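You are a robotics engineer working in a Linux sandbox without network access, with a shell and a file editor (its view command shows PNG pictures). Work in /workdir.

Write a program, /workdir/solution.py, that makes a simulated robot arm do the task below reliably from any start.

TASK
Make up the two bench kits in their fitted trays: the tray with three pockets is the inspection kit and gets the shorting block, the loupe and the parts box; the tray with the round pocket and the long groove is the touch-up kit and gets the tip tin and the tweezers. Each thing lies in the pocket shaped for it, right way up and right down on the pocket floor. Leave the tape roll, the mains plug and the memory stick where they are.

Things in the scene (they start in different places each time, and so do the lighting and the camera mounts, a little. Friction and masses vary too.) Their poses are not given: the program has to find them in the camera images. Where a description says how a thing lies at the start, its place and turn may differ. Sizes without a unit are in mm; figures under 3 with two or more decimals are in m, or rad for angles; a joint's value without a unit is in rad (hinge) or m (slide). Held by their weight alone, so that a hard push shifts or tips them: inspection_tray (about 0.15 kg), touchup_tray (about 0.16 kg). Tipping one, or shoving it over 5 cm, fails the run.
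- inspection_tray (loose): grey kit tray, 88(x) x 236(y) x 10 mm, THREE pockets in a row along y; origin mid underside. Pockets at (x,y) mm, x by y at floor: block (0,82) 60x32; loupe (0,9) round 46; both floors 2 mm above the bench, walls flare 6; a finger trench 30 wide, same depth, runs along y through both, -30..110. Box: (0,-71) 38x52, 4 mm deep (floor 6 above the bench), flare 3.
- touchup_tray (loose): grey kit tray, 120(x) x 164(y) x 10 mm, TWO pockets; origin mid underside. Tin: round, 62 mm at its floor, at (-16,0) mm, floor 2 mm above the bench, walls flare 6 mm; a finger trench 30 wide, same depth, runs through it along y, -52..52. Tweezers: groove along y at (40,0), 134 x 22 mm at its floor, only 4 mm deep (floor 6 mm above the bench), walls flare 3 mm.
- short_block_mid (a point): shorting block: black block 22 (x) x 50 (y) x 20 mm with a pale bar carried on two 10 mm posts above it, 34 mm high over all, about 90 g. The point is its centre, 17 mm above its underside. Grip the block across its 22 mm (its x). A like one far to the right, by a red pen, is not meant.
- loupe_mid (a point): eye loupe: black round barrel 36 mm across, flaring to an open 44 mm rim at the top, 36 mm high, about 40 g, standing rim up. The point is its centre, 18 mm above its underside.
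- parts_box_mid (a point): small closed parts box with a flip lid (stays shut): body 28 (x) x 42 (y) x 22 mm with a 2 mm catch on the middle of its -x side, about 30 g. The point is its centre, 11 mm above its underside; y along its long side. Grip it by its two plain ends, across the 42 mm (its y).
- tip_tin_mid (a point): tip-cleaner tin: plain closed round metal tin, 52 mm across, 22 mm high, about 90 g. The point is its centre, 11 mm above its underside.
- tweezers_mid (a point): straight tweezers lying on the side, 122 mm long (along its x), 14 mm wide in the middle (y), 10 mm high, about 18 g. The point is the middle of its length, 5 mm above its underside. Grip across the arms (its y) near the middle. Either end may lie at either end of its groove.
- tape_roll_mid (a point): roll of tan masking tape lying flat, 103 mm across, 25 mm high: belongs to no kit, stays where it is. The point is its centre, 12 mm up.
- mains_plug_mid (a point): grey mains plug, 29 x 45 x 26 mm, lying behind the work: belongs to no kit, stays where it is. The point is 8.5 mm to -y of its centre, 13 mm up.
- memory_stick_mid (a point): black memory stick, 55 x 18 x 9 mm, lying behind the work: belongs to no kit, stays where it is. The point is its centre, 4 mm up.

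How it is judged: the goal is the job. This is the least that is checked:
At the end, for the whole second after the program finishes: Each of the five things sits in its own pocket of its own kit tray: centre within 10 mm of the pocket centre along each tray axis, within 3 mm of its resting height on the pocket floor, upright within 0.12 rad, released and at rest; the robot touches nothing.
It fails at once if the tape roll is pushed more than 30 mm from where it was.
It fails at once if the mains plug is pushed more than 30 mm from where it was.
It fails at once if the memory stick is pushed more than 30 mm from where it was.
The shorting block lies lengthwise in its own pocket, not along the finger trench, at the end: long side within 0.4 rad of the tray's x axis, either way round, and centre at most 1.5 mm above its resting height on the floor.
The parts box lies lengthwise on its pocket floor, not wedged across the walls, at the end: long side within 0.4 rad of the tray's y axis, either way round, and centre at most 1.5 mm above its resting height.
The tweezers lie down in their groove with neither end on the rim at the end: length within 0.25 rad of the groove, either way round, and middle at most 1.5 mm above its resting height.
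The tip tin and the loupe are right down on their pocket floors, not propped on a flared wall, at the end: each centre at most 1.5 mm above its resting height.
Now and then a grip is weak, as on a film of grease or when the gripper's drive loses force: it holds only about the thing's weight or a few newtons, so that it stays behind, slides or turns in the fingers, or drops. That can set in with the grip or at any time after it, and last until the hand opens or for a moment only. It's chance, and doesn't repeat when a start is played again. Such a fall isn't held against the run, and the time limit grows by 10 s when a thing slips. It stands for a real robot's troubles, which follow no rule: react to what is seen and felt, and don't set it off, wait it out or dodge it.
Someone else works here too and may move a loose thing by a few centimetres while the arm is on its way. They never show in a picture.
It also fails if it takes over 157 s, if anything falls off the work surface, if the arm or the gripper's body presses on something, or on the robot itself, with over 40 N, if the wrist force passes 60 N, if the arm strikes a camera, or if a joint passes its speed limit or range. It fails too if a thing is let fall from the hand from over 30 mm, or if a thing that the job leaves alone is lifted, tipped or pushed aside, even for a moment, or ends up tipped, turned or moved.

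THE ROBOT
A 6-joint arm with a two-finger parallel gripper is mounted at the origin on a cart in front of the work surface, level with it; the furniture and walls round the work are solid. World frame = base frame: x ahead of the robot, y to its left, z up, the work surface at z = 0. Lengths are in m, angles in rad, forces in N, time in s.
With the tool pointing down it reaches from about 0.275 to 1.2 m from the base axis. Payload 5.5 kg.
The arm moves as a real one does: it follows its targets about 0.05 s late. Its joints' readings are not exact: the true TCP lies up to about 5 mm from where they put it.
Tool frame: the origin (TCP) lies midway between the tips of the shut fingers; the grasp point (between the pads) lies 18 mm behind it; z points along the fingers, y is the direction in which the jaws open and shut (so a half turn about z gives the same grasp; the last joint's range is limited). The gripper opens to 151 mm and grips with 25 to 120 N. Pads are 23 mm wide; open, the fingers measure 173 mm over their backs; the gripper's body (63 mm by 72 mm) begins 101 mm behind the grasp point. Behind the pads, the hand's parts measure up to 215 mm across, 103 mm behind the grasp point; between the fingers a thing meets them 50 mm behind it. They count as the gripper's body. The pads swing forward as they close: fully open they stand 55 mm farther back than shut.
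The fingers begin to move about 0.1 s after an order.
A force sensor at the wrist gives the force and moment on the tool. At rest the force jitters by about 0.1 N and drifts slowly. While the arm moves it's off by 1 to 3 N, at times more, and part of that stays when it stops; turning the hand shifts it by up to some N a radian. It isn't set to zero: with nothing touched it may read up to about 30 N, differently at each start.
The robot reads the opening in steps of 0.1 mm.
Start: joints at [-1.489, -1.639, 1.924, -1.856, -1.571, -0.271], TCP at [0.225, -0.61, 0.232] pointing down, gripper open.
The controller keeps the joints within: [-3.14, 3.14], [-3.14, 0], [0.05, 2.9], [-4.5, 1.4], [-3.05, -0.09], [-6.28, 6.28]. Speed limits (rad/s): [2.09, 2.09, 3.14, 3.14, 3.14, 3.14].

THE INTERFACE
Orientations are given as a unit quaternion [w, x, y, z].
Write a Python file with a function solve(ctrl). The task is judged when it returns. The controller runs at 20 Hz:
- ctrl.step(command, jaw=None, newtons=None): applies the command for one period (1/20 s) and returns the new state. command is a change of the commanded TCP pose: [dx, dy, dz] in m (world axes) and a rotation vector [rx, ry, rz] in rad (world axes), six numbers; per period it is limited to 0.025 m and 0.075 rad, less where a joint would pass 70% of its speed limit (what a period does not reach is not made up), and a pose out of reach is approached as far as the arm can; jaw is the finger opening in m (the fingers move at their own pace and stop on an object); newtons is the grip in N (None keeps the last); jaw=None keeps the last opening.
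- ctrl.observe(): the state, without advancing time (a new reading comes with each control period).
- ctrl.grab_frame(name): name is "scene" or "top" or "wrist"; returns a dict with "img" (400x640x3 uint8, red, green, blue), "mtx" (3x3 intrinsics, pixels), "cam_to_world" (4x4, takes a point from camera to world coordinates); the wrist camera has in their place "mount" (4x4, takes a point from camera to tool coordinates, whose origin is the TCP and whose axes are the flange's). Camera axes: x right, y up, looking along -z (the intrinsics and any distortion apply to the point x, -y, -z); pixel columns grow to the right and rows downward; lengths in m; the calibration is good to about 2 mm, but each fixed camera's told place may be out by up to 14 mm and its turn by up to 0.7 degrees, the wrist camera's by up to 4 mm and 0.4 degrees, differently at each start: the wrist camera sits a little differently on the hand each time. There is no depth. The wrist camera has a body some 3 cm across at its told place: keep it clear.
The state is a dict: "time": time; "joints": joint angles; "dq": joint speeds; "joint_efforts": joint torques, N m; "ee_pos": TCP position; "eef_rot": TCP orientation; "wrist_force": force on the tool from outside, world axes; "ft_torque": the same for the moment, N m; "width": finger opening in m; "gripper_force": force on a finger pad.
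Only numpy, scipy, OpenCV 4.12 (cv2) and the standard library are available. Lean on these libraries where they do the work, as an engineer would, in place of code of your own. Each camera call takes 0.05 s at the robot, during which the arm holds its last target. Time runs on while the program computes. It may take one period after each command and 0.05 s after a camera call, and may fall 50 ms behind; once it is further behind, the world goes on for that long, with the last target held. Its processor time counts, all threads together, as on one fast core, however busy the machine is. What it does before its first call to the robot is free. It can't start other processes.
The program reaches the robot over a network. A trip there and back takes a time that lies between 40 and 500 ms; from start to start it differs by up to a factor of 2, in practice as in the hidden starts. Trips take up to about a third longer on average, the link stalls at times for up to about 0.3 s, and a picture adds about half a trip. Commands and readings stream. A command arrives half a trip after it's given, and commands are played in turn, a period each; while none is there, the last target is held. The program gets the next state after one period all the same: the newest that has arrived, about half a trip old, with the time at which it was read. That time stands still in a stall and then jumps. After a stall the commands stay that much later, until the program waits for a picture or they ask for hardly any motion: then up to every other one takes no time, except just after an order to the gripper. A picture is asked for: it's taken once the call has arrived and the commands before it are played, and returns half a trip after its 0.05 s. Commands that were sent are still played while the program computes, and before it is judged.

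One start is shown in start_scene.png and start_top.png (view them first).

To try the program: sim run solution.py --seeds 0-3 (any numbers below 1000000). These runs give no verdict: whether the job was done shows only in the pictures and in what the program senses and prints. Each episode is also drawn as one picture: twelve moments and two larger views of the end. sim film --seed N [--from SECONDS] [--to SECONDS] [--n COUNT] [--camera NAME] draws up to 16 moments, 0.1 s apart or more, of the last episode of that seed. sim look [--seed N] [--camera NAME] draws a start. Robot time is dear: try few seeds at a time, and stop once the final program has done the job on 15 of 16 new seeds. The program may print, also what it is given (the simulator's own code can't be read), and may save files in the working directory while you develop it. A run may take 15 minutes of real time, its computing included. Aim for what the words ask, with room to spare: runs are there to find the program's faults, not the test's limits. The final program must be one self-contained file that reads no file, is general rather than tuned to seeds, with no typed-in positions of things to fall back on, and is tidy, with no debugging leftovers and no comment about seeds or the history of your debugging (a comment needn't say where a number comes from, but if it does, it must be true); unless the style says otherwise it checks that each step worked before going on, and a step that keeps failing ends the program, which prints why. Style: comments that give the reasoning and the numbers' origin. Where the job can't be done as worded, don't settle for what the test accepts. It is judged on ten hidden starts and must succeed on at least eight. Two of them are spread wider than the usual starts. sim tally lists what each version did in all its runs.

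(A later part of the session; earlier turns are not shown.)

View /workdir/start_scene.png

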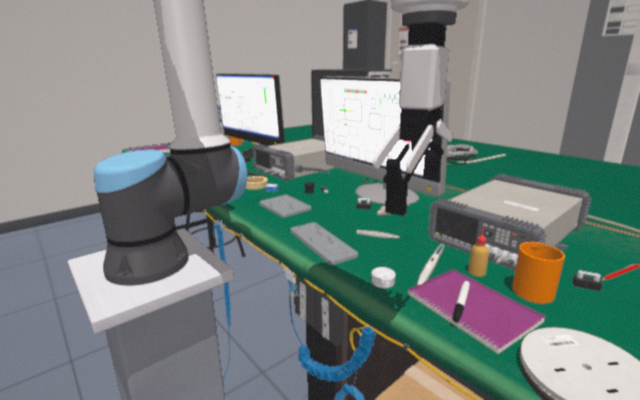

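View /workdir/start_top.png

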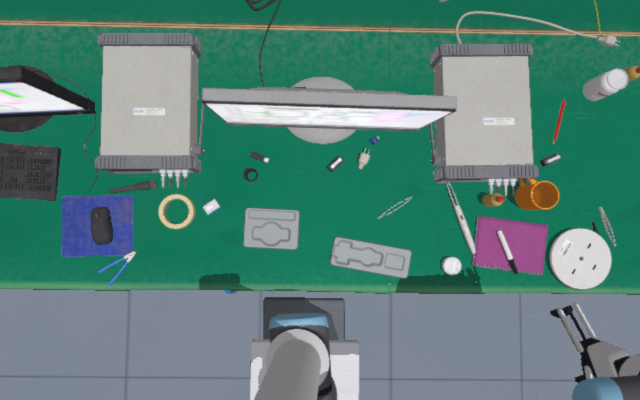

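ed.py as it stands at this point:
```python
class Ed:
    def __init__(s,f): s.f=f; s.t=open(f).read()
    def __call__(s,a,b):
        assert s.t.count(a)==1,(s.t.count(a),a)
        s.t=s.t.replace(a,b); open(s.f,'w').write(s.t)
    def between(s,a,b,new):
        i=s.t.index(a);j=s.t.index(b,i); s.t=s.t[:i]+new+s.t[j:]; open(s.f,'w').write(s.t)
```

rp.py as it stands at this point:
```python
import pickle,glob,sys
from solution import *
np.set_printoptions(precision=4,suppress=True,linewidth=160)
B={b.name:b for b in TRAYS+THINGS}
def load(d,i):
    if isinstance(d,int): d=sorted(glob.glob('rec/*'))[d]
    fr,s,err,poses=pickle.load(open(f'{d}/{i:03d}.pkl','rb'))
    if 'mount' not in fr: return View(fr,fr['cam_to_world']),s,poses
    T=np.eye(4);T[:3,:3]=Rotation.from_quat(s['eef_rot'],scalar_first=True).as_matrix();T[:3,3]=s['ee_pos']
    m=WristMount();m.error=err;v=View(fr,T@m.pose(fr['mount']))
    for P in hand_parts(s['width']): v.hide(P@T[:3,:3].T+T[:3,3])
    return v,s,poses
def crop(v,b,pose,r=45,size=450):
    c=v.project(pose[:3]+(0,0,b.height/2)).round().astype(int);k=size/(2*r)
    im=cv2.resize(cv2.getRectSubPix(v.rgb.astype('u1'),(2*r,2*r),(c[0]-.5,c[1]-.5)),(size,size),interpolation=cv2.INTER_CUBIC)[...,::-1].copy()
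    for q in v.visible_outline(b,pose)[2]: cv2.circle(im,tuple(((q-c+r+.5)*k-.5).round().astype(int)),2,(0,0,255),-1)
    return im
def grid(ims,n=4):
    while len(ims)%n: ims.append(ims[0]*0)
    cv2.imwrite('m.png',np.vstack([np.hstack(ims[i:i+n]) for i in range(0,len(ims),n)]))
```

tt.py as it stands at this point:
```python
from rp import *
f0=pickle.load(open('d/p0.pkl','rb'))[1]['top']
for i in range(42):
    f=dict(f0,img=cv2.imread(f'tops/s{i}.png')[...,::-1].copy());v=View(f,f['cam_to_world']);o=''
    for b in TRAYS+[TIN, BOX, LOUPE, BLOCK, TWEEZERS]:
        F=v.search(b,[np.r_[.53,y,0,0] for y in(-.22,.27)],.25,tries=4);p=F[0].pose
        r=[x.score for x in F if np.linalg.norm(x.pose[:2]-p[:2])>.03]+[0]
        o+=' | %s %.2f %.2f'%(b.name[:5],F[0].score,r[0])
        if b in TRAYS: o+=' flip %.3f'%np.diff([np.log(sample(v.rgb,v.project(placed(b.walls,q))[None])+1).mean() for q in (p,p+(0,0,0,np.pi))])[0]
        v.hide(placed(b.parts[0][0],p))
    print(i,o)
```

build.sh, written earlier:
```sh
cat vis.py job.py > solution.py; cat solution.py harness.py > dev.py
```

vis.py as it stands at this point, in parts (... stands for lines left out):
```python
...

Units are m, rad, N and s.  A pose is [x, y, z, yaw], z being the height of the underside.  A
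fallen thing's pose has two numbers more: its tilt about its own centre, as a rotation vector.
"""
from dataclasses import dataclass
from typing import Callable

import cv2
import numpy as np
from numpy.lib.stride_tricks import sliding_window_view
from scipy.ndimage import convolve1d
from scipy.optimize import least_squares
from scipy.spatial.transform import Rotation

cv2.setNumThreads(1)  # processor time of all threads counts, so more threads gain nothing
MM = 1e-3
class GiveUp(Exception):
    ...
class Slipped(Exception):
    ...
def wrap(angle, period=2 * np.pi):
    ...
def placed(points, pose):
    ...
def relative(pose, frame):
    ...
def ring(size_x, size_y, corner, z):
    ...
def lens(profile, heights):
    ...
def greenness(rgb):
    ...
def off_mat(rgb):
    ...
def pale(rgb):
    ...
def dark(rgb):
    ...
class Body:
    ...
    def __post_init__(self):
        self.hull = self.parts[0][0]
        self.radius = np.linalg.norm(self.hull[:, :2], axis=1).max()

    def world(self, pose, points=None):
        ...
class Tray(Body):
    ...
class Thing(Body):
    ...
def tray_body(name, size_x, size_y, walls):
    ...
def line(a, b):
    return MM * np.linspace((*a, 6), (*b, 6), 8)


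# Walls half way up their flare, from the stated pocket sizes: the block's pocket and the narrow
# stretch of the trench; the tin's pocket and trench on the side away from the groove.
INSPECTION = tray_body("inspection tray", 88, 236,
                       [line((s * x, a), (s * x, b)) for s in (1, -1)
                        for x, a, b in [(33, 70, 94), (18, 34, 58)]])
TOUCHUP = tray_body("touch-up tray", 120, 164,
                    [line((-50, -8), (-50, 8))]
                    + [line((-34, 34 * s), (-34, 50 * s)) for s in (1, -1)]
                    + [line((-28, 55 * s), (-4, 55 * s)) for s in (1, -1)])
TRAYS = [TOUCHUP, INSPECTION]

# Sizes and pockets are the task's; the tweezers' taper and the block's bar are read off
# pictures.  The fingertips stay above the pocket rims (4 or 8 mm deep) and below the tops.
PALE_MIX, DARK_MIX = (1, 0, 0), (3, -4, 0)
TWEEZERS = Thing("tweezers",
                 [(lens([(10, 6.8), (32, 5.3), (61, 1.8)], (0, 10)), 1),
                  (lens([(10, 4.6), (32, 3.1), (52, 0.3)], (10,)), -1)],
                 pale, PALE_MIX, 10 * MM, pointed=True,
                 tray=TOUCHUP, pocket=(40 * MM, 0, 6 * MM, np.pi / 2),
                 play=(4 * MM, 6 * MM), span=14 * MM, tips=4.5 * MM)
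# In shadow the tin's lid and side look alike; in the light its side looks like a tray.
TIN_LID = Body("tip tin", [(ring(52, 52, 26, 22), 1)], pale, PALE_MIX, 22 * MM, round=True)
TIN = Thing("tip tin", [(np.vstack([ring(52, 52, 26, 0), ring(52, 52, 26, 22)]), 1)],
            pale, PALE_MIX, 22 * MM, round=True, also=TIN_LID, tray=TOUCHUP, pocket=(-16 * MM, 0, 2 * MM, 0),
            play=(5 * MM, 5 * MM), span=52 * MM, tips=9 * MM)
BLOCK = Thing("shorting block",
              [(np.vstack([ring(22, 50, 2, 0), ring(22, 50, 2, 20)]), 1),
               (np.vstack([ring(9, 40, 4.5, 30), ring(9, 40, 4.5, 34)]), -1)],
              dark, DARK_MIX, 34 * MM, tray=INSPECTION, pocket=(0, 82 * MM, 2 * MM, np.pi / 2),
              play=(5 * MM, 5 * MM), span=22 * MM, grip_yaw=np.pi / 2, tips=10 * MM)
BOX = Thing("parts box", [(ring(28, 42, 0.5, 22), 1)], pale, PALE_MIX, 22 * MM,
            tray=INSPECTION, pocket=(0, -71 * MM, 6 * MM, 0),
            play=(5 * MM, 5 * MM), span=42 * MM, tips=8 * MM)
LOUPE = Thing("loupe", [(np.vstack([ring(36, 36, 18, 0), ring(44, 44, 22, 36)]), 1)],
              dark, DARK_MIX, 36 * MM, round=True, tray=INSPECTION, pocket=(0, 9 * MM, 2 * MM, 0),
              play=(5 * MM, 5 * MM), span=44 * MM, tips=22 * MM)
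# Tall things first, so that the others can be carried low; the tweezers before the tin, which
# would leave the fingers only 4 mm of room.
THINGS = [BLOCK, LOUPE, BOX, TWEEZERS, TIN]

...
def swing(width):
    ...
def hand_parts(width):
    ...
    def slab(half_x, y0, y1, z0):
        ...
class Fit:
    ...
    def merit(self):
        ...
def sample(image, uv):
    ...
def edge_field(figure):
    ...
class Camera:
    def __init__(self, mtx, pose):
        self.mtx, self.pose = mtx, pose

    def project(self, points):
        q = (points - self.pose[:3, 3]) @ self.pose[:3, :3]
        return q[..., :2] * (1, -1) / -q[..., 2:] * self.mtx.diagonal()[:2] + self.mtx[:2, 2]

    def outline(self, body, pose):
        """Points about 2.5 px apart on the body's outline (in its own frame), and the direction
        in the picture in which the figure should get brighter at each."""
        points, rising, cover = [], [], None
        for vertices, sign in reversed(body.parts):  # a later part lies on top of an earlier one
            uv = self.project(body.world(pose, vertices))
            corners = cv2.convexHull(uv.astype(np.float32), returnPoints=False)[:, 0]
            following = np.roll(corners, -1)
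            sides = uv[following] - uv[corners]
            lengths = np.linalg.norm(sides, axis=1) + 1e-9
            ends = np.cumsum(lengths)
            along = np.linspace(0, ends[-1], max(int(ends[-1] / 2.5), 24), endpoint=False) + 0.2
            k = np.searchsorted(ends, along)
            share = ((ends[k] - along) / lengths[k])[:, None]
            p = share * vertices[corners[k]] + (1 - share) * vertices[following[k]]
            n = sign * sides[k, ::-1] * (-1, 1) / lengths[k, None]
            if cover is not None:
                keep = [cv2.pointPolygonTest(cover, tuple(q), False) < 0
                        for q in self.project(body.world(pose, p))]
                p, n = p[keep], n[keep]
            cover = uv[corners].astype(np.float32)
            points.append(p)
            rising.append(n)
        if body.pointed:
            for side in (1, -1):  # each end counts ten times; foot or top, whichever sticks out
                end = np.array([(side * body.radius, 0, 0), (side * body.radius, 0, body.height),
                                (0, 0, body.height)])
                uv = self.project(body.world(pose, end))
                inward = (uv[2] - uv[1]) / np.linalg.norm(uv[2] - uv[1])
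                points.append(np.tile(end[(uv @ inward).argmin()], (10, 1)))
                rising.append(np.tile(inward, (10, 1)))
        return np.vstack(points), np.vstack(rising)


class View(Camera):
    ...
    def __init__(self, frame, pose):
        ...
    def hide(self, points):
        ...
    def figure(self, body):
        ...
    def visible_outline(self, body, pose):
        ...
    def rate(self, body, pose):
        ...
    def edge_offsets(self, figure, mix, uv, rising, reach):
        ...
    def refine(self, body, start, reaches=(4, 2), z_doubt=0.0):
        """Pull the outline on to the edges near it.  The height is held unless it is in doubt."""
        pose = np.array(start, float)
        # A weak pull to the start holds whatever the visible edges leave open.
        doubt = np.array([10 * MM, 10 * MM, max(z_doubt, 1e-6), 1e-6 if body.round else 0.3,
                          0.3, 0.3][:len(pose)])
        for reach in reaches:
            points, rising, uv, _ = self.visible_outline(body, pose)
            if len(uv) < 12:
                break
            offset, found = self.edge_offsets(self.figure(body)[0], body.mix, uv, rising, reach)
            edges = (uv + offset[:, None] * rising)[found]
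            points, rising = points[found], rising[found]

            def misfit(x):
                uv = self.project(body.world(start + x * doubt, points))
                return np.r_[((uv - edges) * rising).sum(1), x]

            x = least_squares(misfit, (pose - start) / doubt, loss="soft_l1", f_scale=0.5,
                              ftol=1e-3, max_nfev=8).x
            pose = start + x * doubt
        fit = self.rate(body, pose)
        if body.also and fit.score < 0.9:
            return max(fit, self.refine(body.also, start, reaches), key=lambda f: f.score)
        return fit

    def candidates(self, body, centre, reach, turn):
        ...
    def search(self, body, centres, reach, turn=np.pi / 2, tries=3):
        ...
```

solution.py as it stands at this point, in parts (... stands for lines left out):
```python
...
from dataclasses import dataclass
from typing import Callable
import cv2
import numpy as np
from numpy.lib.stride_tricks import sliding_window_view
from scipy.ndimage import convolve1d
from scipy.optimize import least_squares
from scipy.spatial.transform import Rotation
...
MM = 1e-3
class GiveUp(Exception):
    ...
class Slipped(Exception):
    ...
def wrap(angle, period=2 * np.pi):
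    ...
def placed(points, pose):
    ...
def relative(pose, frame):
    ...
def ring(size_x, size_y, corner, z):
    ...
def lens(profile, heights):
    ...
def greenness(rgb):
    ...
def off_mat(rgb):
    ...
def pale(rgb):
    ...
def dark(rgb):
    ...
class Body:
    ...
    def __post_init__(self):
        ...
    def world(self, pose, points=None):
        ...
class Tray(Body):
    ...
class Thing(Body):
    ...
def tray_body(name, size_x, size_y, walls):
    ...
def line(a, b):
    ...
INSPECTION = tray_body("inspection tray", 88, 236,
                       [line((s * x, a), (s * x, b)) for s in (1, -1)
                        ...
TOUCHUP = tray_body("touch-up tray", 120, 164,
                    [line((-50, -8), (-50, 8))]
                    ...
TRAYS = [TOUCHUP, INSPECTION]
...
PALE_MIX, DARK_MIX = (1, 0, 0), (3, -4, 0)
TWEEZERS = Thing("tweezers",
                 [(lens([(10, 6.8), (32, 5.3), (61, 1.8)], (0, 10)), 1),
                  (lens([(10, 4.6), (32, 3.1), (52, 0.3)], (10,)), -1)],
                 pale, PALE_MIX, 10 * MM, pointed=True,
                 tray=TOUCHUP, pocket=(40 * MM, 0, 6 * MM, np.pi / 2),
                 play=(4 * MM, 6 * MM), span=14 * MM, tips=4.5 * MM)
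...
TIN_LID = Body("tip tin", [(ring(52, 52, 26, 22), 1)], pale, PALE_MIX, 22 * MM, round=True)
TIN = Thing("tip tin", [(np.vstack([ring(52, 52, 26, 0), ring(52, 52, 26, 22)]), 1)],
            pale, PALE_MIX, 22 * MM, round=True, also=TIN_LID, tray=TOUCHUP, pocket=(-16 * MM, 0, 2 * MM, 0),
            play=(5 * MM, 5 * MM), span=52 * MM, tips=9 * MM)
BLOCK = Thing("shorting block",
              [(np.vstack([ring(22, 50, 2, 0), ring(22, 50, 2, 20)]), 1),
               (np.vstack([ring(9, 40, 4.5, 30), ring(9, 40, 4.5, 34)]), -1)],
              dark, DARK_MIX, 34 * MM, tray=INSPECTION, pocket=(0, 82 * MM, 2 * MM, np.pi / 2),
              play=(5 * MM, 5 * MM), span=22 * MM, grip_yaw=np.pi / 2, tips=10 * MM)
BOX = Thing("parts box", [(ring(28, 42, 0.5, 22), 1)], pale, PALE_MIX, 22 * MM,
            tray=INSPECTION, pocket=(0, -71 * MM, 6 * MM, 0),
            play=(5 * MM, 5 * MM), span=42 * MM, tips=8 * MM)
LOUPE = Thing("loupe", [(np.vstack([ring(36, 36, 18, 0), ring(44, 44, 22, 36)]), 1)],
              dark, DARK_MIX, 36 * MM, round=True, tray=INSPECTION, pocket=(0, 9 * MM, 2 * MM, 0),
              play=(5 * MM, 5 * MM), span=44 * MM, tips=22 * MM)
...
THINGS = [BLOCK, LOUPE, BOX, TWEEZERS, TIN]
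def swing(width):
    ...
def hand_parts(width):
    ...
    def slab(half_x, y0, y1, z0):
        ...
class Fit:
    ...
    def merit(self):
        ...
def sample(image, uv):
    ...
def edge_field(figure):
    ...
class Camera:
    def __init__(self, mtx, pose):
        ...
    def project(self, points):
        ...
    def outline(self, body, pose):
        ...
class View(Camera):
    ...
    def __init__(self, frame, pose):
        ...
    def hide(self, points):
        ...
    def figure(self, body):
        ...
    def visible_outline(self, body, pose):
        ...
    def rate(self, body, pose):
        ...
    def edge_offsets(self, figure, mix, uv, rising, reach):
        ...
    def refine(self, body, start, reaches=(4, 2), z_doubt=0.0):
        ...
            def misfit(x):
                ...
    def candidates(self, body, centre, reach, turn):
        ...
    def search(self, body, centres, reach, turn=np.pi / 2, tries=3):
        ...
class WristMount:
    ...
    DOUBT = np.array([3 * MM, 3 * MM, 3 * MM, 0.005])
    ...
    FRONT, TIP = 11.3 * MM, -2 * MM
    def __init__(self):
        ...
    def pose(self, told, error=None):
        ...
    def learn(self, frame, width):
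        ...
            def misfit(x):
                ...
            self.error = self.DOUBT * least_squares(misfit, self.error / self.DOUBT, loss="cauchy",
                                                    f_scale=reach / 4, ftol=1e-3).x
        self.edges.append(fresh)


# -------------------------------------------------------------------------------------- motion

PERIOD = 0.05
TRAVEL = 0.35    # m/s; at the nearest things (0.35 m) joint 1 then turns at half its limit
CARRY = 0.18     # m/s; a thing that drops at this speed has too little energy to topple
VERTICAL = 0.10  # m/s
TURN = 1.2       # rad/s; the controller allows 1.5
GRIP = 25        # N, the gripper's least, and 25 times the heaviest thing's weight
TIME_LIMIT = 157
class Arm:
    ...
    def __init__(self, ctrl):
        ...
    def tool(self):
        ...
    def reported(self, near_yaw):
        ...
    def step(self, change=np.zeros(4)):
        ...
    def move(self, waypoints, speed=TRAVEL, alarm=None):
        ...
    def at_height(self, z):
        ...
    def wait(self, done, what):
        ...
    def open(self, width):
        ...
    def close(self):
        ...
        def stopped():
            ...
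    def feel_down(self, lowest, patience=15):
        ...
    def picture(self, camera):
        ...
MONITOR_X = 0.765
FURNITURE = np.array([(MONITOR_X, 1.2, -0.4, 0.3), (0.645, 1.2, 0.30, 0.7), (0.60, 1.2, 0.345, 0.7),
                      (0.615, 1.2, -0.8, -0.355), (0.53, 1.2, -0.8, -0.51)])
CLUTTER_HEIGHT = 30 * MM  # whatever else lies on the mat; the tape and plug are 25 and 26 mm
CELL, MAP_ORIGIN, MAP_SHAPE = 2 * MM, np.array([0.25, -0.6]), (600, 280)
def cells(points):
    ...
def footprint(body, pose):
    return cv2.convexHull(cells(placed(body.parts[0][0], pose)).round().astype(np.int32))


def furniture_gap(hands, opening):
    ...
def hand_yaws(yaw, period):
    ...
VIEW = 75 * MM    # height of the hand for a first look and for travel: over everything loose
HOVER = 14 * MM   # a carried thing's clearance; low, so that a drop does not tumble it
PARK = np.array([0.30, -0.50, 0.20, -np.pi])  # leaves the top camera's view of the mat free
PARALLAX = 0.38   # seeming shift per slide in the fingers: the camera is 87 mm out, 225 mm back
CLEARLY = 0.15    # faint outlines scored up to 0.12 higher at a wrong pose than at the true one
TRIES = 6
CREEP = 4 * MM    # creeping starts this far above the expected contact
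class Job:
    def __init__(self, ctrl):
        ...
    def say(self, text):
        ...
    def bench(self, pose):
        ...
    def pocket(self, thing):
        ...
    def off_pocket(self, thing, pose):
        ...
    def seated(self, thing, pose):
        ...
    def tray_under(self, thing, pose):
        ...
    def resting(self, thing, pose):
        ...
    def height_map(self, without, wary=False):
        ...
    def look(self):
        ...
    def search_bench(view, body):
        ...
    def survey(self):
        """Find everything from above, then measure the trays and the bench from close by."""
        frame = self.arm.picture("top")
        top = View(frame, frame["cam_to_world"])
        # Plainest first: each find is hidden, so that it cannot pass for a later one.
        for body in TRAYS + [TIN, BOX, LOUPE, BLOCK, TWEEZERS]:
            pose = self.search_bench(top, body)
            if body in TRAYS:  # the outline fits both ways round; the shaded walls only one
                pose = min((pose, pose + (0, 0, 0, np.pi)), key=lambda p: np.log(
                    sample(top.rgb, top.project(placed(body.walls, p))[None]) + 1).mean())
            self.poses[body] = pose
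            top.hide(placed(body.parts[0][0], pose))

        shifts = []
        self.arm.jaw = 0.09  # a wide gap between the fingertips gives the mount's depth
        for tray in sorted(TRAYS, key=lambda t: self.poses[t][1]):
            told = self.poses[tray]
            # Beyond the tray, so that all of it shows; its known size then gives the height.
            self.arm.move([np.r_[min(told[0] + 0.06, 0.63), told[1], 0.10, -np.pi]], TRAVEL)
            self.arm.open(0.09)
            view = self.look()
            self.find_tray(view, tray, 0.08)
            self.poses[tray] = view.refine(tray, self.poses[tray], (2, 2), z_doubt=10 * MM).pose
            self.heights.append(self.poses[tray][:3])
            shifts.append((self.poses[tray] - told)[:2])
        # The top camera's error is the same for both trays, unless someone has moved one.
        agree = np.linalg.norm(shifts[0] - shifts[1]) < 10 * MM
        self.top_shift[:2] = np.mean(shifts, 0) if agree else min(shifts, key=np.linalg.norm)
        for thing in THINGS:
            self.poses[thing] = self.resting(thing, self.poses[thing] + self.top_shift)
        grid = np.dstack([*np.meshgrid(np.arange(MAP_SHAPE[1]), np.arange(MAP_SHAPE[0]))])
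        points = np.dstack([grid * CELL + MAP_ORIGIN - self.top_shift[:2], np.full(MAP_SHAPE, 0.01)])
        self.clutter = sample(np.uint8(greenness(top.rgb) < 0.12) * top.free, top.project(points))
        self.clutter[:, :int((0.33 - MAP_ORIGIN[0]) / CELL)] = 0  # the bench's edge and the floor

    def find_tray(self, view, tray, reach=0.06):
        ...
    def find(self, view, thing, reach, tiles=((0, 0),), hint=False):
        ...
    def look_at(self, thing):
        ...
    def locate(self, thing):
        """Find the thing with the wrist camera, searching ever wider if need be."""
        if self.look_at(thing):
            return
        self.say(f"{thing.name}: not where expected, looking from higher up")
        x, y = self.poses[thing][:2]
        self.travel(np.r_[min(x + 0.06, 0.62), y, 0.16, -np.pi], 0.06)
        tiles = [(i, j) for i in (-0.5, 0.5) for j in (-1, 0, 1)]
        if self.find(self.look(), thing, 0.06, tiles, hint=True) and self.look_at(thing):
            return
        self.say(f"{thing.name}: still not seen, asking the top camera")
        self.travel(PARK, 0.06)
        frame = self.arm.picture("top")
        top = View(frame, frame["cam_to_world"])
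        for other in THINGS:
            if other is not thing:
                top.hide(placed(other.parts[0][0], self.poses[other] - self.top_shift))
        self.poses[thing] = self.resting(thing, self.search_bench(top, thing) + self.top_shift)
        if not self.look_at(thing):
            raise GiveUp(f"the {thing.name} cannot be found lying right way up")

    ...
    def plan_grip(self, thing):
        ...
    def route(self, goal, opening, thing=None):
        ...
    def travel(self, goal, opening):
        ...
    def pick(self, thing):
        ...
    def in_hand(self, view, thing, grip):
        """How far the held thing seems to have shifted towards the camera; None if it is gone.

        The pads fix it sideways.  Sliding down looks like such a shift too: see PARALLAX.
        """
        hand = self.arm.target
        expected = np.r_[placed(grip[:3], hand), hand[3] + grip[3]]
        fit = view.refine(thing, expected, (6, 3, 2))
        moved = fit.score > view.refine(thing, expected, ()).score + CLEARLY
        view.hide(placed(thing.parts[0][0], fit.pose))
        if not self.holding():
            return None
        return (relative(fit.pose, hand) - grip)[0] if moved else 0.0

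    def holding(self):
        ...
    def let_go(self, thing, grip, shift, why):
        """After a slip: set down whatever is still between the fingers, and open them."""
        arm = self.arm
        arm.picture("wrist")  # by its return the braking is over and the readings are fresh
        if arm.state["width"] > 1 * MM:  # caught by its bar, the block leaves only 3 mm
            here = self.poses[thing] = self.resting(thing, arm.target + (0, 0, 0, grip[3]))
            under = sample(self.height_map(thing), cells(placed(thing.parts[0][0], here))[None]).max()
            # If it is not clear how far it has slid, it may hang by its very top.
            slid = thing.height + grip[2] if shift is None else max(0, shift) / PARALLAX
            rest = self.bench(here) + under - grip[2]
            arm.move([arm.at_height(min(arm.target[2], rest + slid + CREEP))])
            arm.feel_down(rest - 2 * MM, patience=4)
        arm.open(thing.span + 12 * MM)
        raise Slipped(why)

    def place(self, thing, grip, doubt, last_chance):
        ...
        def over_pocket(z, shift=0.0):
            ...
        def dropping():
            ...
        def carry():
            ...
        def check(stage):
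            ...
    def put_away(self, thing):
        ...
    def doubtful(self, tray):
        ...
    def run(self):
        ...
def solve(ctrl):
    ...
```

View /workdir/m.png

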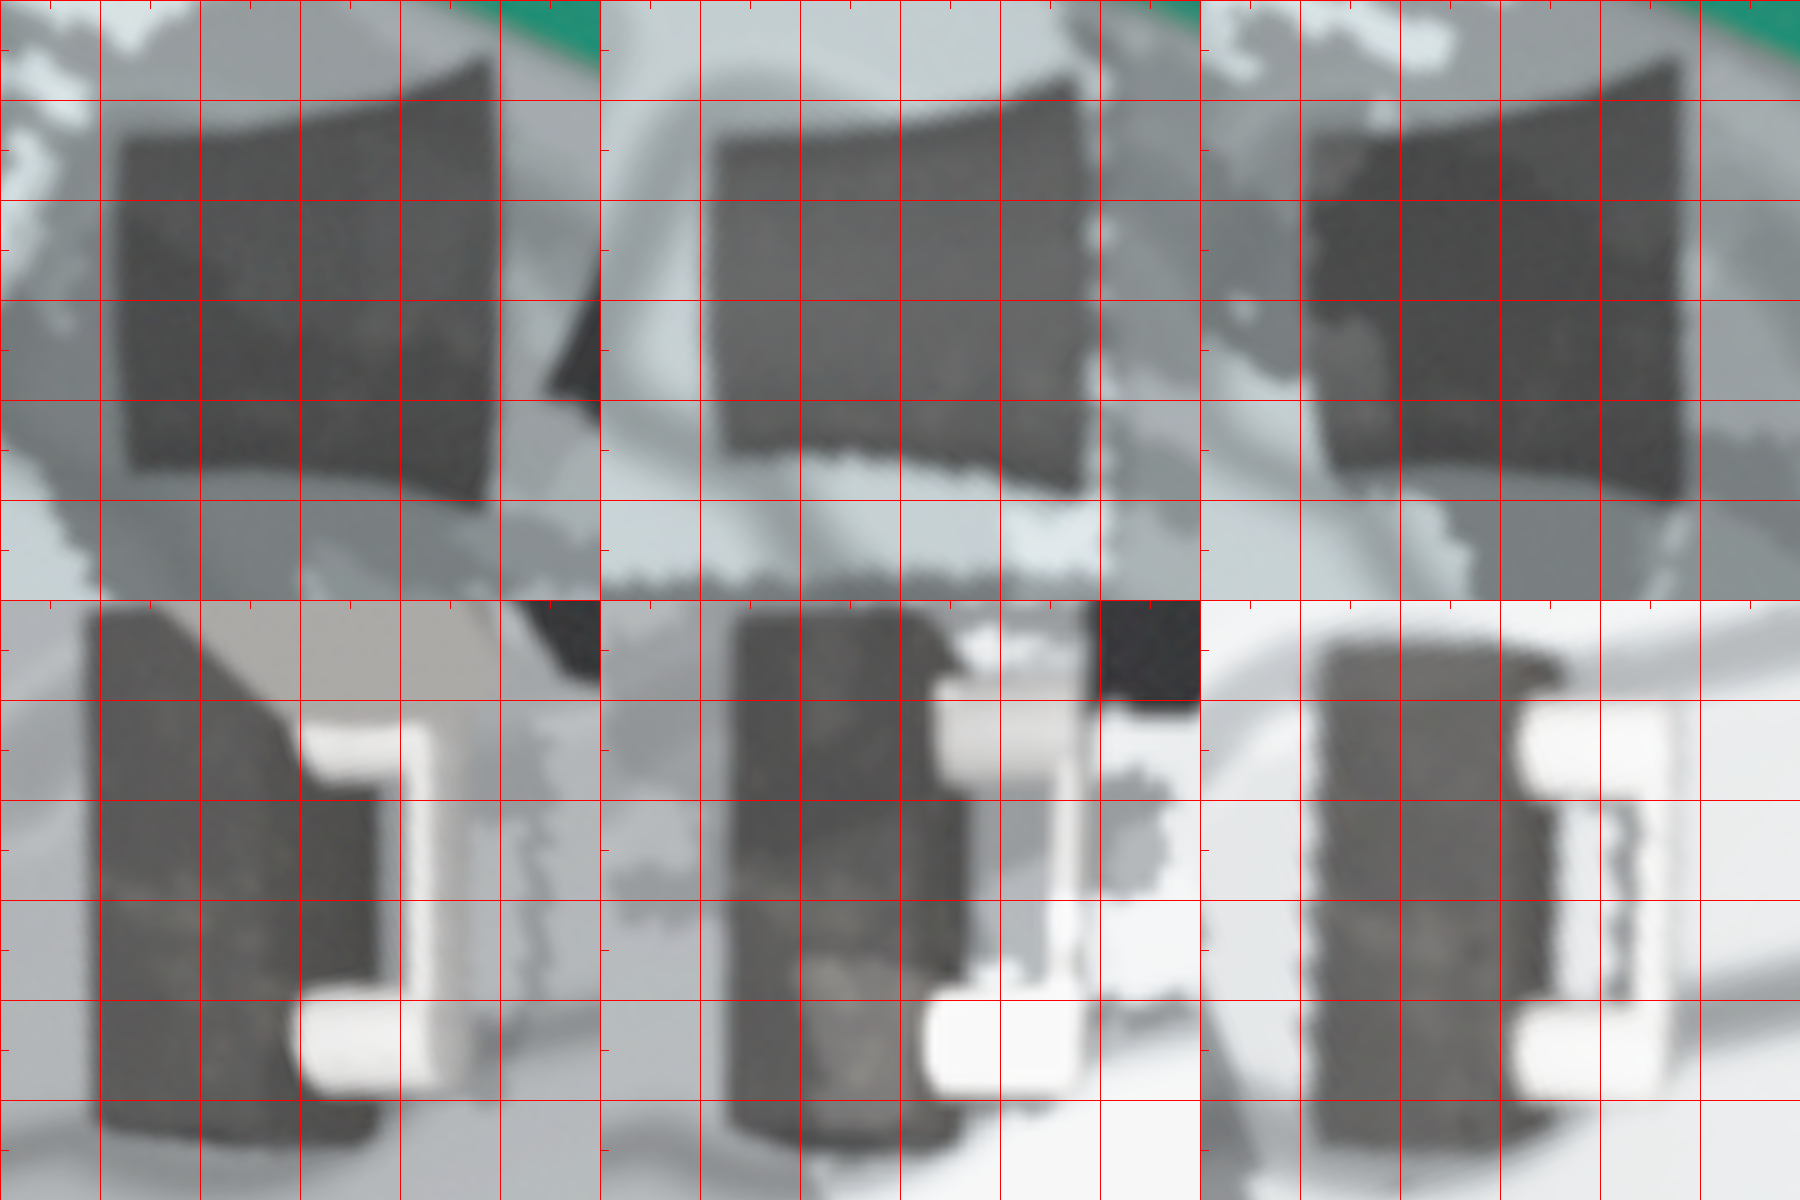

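```bash
cd /workdir; python3 - <<'E'
from ed import Ed
r=Ed('vis.py')
r("self.hull = self.parts[0][0]","self.hull = np.vstack([vertices for vertices, _ in self.parts])")
r.between("    def outline(self, body, pose):","        if body.pointed:",'''    def outline(self, body, pose):
        """Points about 2.5 px apart on the body's outline (in its own frame), and the direction
        in the picture in which the figure should get brighter at each."""
        points, rising, signs, borders = [], [], [], []
        for vertices, sign in body.parts:
            uv = self.project(body.world(pose, vertices))
            corners = cv2.convexHull(uv.astype(np.float32), returnPoints=False)[:, 0]
            following = np.roll(corners, -1)
            sides = uv[following] - uv[corners]
            lengths = np.linalg.norm(sides, axis=1) + 1e-9
            inward = sides[:, ::-1] * (-1, 1) / lengths[:, None]
            ends = np.cumsum(lengths)
            count = max(int(ends[-1] / 2.5), 24 if sign > 0 else 8)
            along = (np.arange(count) + 0.5) * ends[-1] / count
            k = np.searchsorted(ends, along)
            share = ((ends[k] - along) / lengths[k])[:, None]
            points.append(share * vertices[corners[k]] + (1 - share) * vertices[following[k]])
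            rising.append(sign * inward[k])
            signs.append(sign)
            borders.append((inward, (inward * uv[corners]).sum(1)))
        if len(signs) > 1:
            # Parts of one sign merge; those of sign -1 lie on the others and show only there.
            owner = np.repeat(np.arange(len(signs)), [len(p) for p in points])
            points, rising, signs = np.vstack(points), np.vstack(rising), np.array(signs)
            uv = self.project(body.world(pose, points))
            inside = np.array([(uv @ inward.T > limit).all(1) for inward, limit in borders])
            inside[owner, np.arange(len(owner))] = False
            keep = ~inside[signs < 0].any(0) & (inside[signs > 0].any(0) == (signs[owner] < 0))
            points, rising = [points[keep]], [rising[keep]]
''')
r('''def lens(''','''def column(foot, top, z0, z1, y=0):
    """Upright cylinder or cone from its two diameters, in mm."""
    return np.vstack([ring(d, d, d / 2, z) for d, z in [(foot, z0), (top, z1)]]) + (0, y * MM, 0)


def lens(''')
r("(np.vstack([ring(52, 52, 26, 0), ring(52, 52, 26, 22)]), 1)","(column(52, 52, 0, 22), 1)")
r.between('BLOCK = Thing(','              dark, DARK_MIX, 34','''BAR = Body("bar", [(column(10, 10, 20, 34, y), 1) for y in (15, -15)]
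           + [(np.vstack([ring(8, 36, 1, 31), ring(8, 36, 1, 34)]), 1)], pale, PALE_MIX, 34 * MM)
BLOCK = Thing("shorting block", [(np.vstack([ring(22, 50, 2, 0), ring(22, 50, 2, 20)]), 1)]
              + [(vertices, -1) for vertices, _ in BAR.parts],
''')
r("[(np.vstack([ring(36, 36, 18, 0), ring(44, 44, 22, 36)]), 1)]","[(column(33, 34, 0, 22), 1), (column(31.5, 43.5, 14, 36), 1)]")
r("the tweezers' taper and the block's bar are read off\n# pictures.","the tweezers' taper, the loupe's flare and the block's bar\n# are read off pictures.")
r("                          0.3, 0.3][:len(pose)])","                          0.15, 0.15][:len(pose)])")
r.t=r.t.rstrip('\n')+'''

    def search_fallen(self, thing, centre, reach):
        """Best match of the block or the loupe leaning over or lying on its side."""
        fits = []
        for tilt in (0.35, 0.75, 1.15, 1.55):
            for fit in self.search(thing, [np.r_[centre[:4], 0, tilt]], reach, np.pi, tries=2):
                fits.append(fit)
                if thing is BLOCK:  # its body looks alike either way up, so the bar must decide
                    body = thing.world(fit.pose, MM * np.array([0, 0, 10]))
                    turned = fit.pose * (-1, -1, 1, 1, -1, 1) + np.r_[2 * body[:2], 0, np.pi, 0, 0]
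                    fits.append(self.refine(thing, turned))
        if thing is BLOCK:
            fits = [Fit(f.pose, 0.7 * f.score + 0.3 * self.rate(BAR, f.pose).merit, f.seen)
                    for f in fits]
        return max(fits, key=lambda f: f.merit, default=Fit(centre, 0.0, 0.0))
'''
r("import cv2\n","import cv2\n")
r=Ed('job.py');r.t=r.t.replace("body.parts[0][0]","body.hull").replace("thing.parts[0][0]","thing.hull").replace("other.parts[0][0]","other.hull");r("import" if 0 else "PERIOD = 0.05","PERIOD = 0.05")
E
sh build.sh; cat > t4.py <<'E'
from rp import *
import time
ims=[]
for d,i,b,p in [('47f649ef',8,BLOCK,(.524,.15)),('47f649ef',9,BLOCK,(.524,.15)),('d5cad59d',8,BLOCK,(.46,-.03)),('d5cad59d',17,LOUPE,(.442,-.13)),('d5cad59d',18,LOUPE,(.442,-.13)),('d5cad59d',20,LOUPE,(.442,-.13)),('1fa4c880',7,BLOCK,(.529,.229)),('1fa4c880',8,BLOCK,(.529,.229)),('1fa4c880',9,BLOCK,(.529,.229)),('47f649ef',4,BLOCK,(.566,.097)),('d5cad59d',13,LOUPE,(.346,-.374))]:
    v,s,P=load(glob.glob('rec/*'+d)[0],i);print(d,i,b.name);F=[]
    c=np.r_[p,.000,0];f=v.search(b,[c],.06)[0];print('   up',f.pose,round(f.merit,2))
    t0=time.process_time();f=v.search_fallen(b,c,.05);print('   fallen',f.pose,round(f.merit,2),'%.2f s'%(time.process_time()-t0))
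    ims.append(crop(v,b,f.pose))
grid(ims)
E
OMP_NUM_THREADS=1 python3 t4.py; OMP_NUM_THREADS=1 python3 tt.py | sed 's/.*loupe/loupe/' | paste - - -
```

View /workdir/m.png

```text
47f649ef 8 shorting block
   up [0.5206 0.148  0.     1.0008] 0.5
   fallen [ 0.5226  0.1508 -0.      0.9486 -0.0002  0.5484] 0.91 0.99 s
47f649ef 9 shorting block
   up [ 0.5192  0.1461 -0.      0.9512] 0.56
   fallen [ 0.5231  0.1511 -0.      0.9489  0.0094  0.5502] 0.94 1.00 s
d5cad59d 8 shorting block
   up [ 0.48   -0.038   0.      1.4119] 0.91
   fallen [ 0.4786 -0.0377  0.      1.4169 -0.1727  0.0002] 0.96 0.85 s
d5cad59d 17 loupe
   up [ 0.4392 -0.1238  0.      0.    ] 0.43
   fallen [ 0.4542 -0.1201  0.      1.1424  0.1548  1.3297] 0.97 0.46 s
d5cad59d 18 loupe
   up [ 0.4451 -0.1282 -0.     -0.    ] 0.36
   fallen [ 0.4531 -0.1223  0.      0.9817  0.001   1.5691] 0.94 0.39 s
d5cad59d 20 loupe
   up [ 0.4521 -0.1262  0.      0.    ] 0.39
   fallen [ 0.4535 -0.1214  0.      0.9996  0.0257  1.4528] 0.95 0.62 s
1fa4c880 7 shorting block
   up [0.4871 0.2463 0.     0.0803] 0.39
   fallen [ 0.5198  0.232  -0.      1.8945 -0.1034  1.1979] 0.86 1.03 s
1fa4c880 8 shorting block
   up [ 0.524   0.2254  0.     -1.2006] 0.48
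   fallen [0.5198 0.2321 0.     1.9556 0.0144 1.396 ] 0.83 1.50 s
1fa4c880 9 shorting block
   up [ 0.5224  0.223   0.     -1.2005] 0.52
   fallen [ 0.5197  0.2308  0.      1.9032 -0.0632  1.368 ] 0.82 0.80 s
47f649ef 4 shorting block
   up [ 0.5663  0.0971 -0.      0.0385] 0.93
   fallen [ 0.5662  0.0966 -0.      0.0353  0.0466  0.0178] 0.93 1.04 s
d5cad59d 13 loupe
   up [ 0.3443 -0.3741 -0.     -0.    ] 0.96
   fallen [ 0.3492 -0.3722  0.     -2.9988 -0.0545  0.3413] 0.93 0.50 s
loupe 0.97 0.63 | short 0.91 0.52 | tweez 0.66 0.45	loupe 0.96 0.60 | short 0.93 0.62 | tweez 0.63 0.50	loupe 0.98 0.73 | short 0.86 0.39 | tweez 0.61 0.46
loupe 0.99 0.63 | short 0.79 0.54 | tweez 0.70 0.50	loupe 0.99 0.54 | short 0.73 0.51 | tweez 0.71 0.45	loupe 0.99 0.68 | short 0.82 0.56 | tweez 0.64 0.51
loupe 0.98 0.67 | short 0.94 0.51 | tweez 0.58 0.51	loupe 0.91 0.55 | short 0.95 0.49 | tweez 0.63 0.36	loupe 0.94 0.66 | short 0.96 0.53 | tweez 0.67 0.51
loupe 0.97 0.70 | short 0.90 0.49 | tweez 0.65 0.45	loupe 0.90 0.53 | short 0.87 0.46 | tweez 0.70 0.47	loupe 0.99 0.74 | short 0.93 0.55 | tweez 0.65 0.48
loupe 0.99 0.54 | short 0.90 0.44 | tweez 0.63 0.46	loupe 0.99 0.63 | short 0.95 0.48 | tweez 0.55 0.43	loupe 0.97 0.62 | short 0.91 0.46 | tweez 0.64 0.62
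loupe 0.98 0.61 | short 0.89 0.52 | tweez 0.64 0.50	loupe 0.94 0.62 | short 0.88 0.50 | tweez 0.66 0.51	loupe 0.96 0.56 | short 0.93 0.48 | tweez 0.60 0.48
loupe 0.99 0.60 | short 0.95 0.41 | tweez 0.60 0.40	loupe 0.99 0.52 | short 0.92 0.52 | tweez 0.55 0.50	loupe 0.98 0.62 | short 0.89 0.50 | tweez 0.62 0.41
loupe 0.94 0.60 | short 0.88 0.55 | tweez 0.58 0.51	loupe 0.98 0.49 | short 0.91 0.61 | tweez 0.67 0.54	loupe 0.99 0.57 | short 0.95 0.50 | tweez 0.65 0.53
loupe 0.93 0.62 | short 0.91 0.61 | tweez 0.62 0.44	loupe 0.98 0.67 | short 0.88 0.56 | tweez 0.68 0.46	loupe 0.96 0.59 | short 0.90 0.54 | tweez 0.55 0.49
loupe 0.92 0.64 | short 0.93 0.48 | tweez 0.69 0.45	loupe 0.97 0.56 | short 0.92 0.49 | tweez 0.61 0.40	loupe 0.97 0.52 | short 0.88 0.48 | tweez 0.58 0.41
loupe 0.98 0.75 | short 0.85 0.52 | tweez 0.63 0.46	loupe 0.90 0.60 | short 0.82 0.54 | tweez 0.72 0.42	loupe 0.99 0.56 | short 0.87 0.51 | tweez 0.66 0.52
loupe 0.98 0.77 | short 0.89 0.51 | tweez 0.62 0.40	loupe 0.93 0.66 | short 0.95 0.47 | tweez 0.66 0.48	loupe 0.98 0.61 | short 0.95 0.56 | tweez 0.63 0.40
loupe 0.96 0.64 | short 0.92 0.57 | tweez 0.68 0.48	loupe 0.93 0.66 | short 0.88 0.52 | tweez 0.62 0.46	loupe 0.98 0.62 | short 0.89 0.52 | tweez 0.65 0.46
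loupe 0.98 0.51 | short 0.94 0.53 | tweez 0.71 0.45	loupe 0.97 0.60 | short 0.83 0.54 | tweez 0.64 0.52	loupe 0.92 0.61 | short 0.83 0.53 | tweez 0.64 0.49
```

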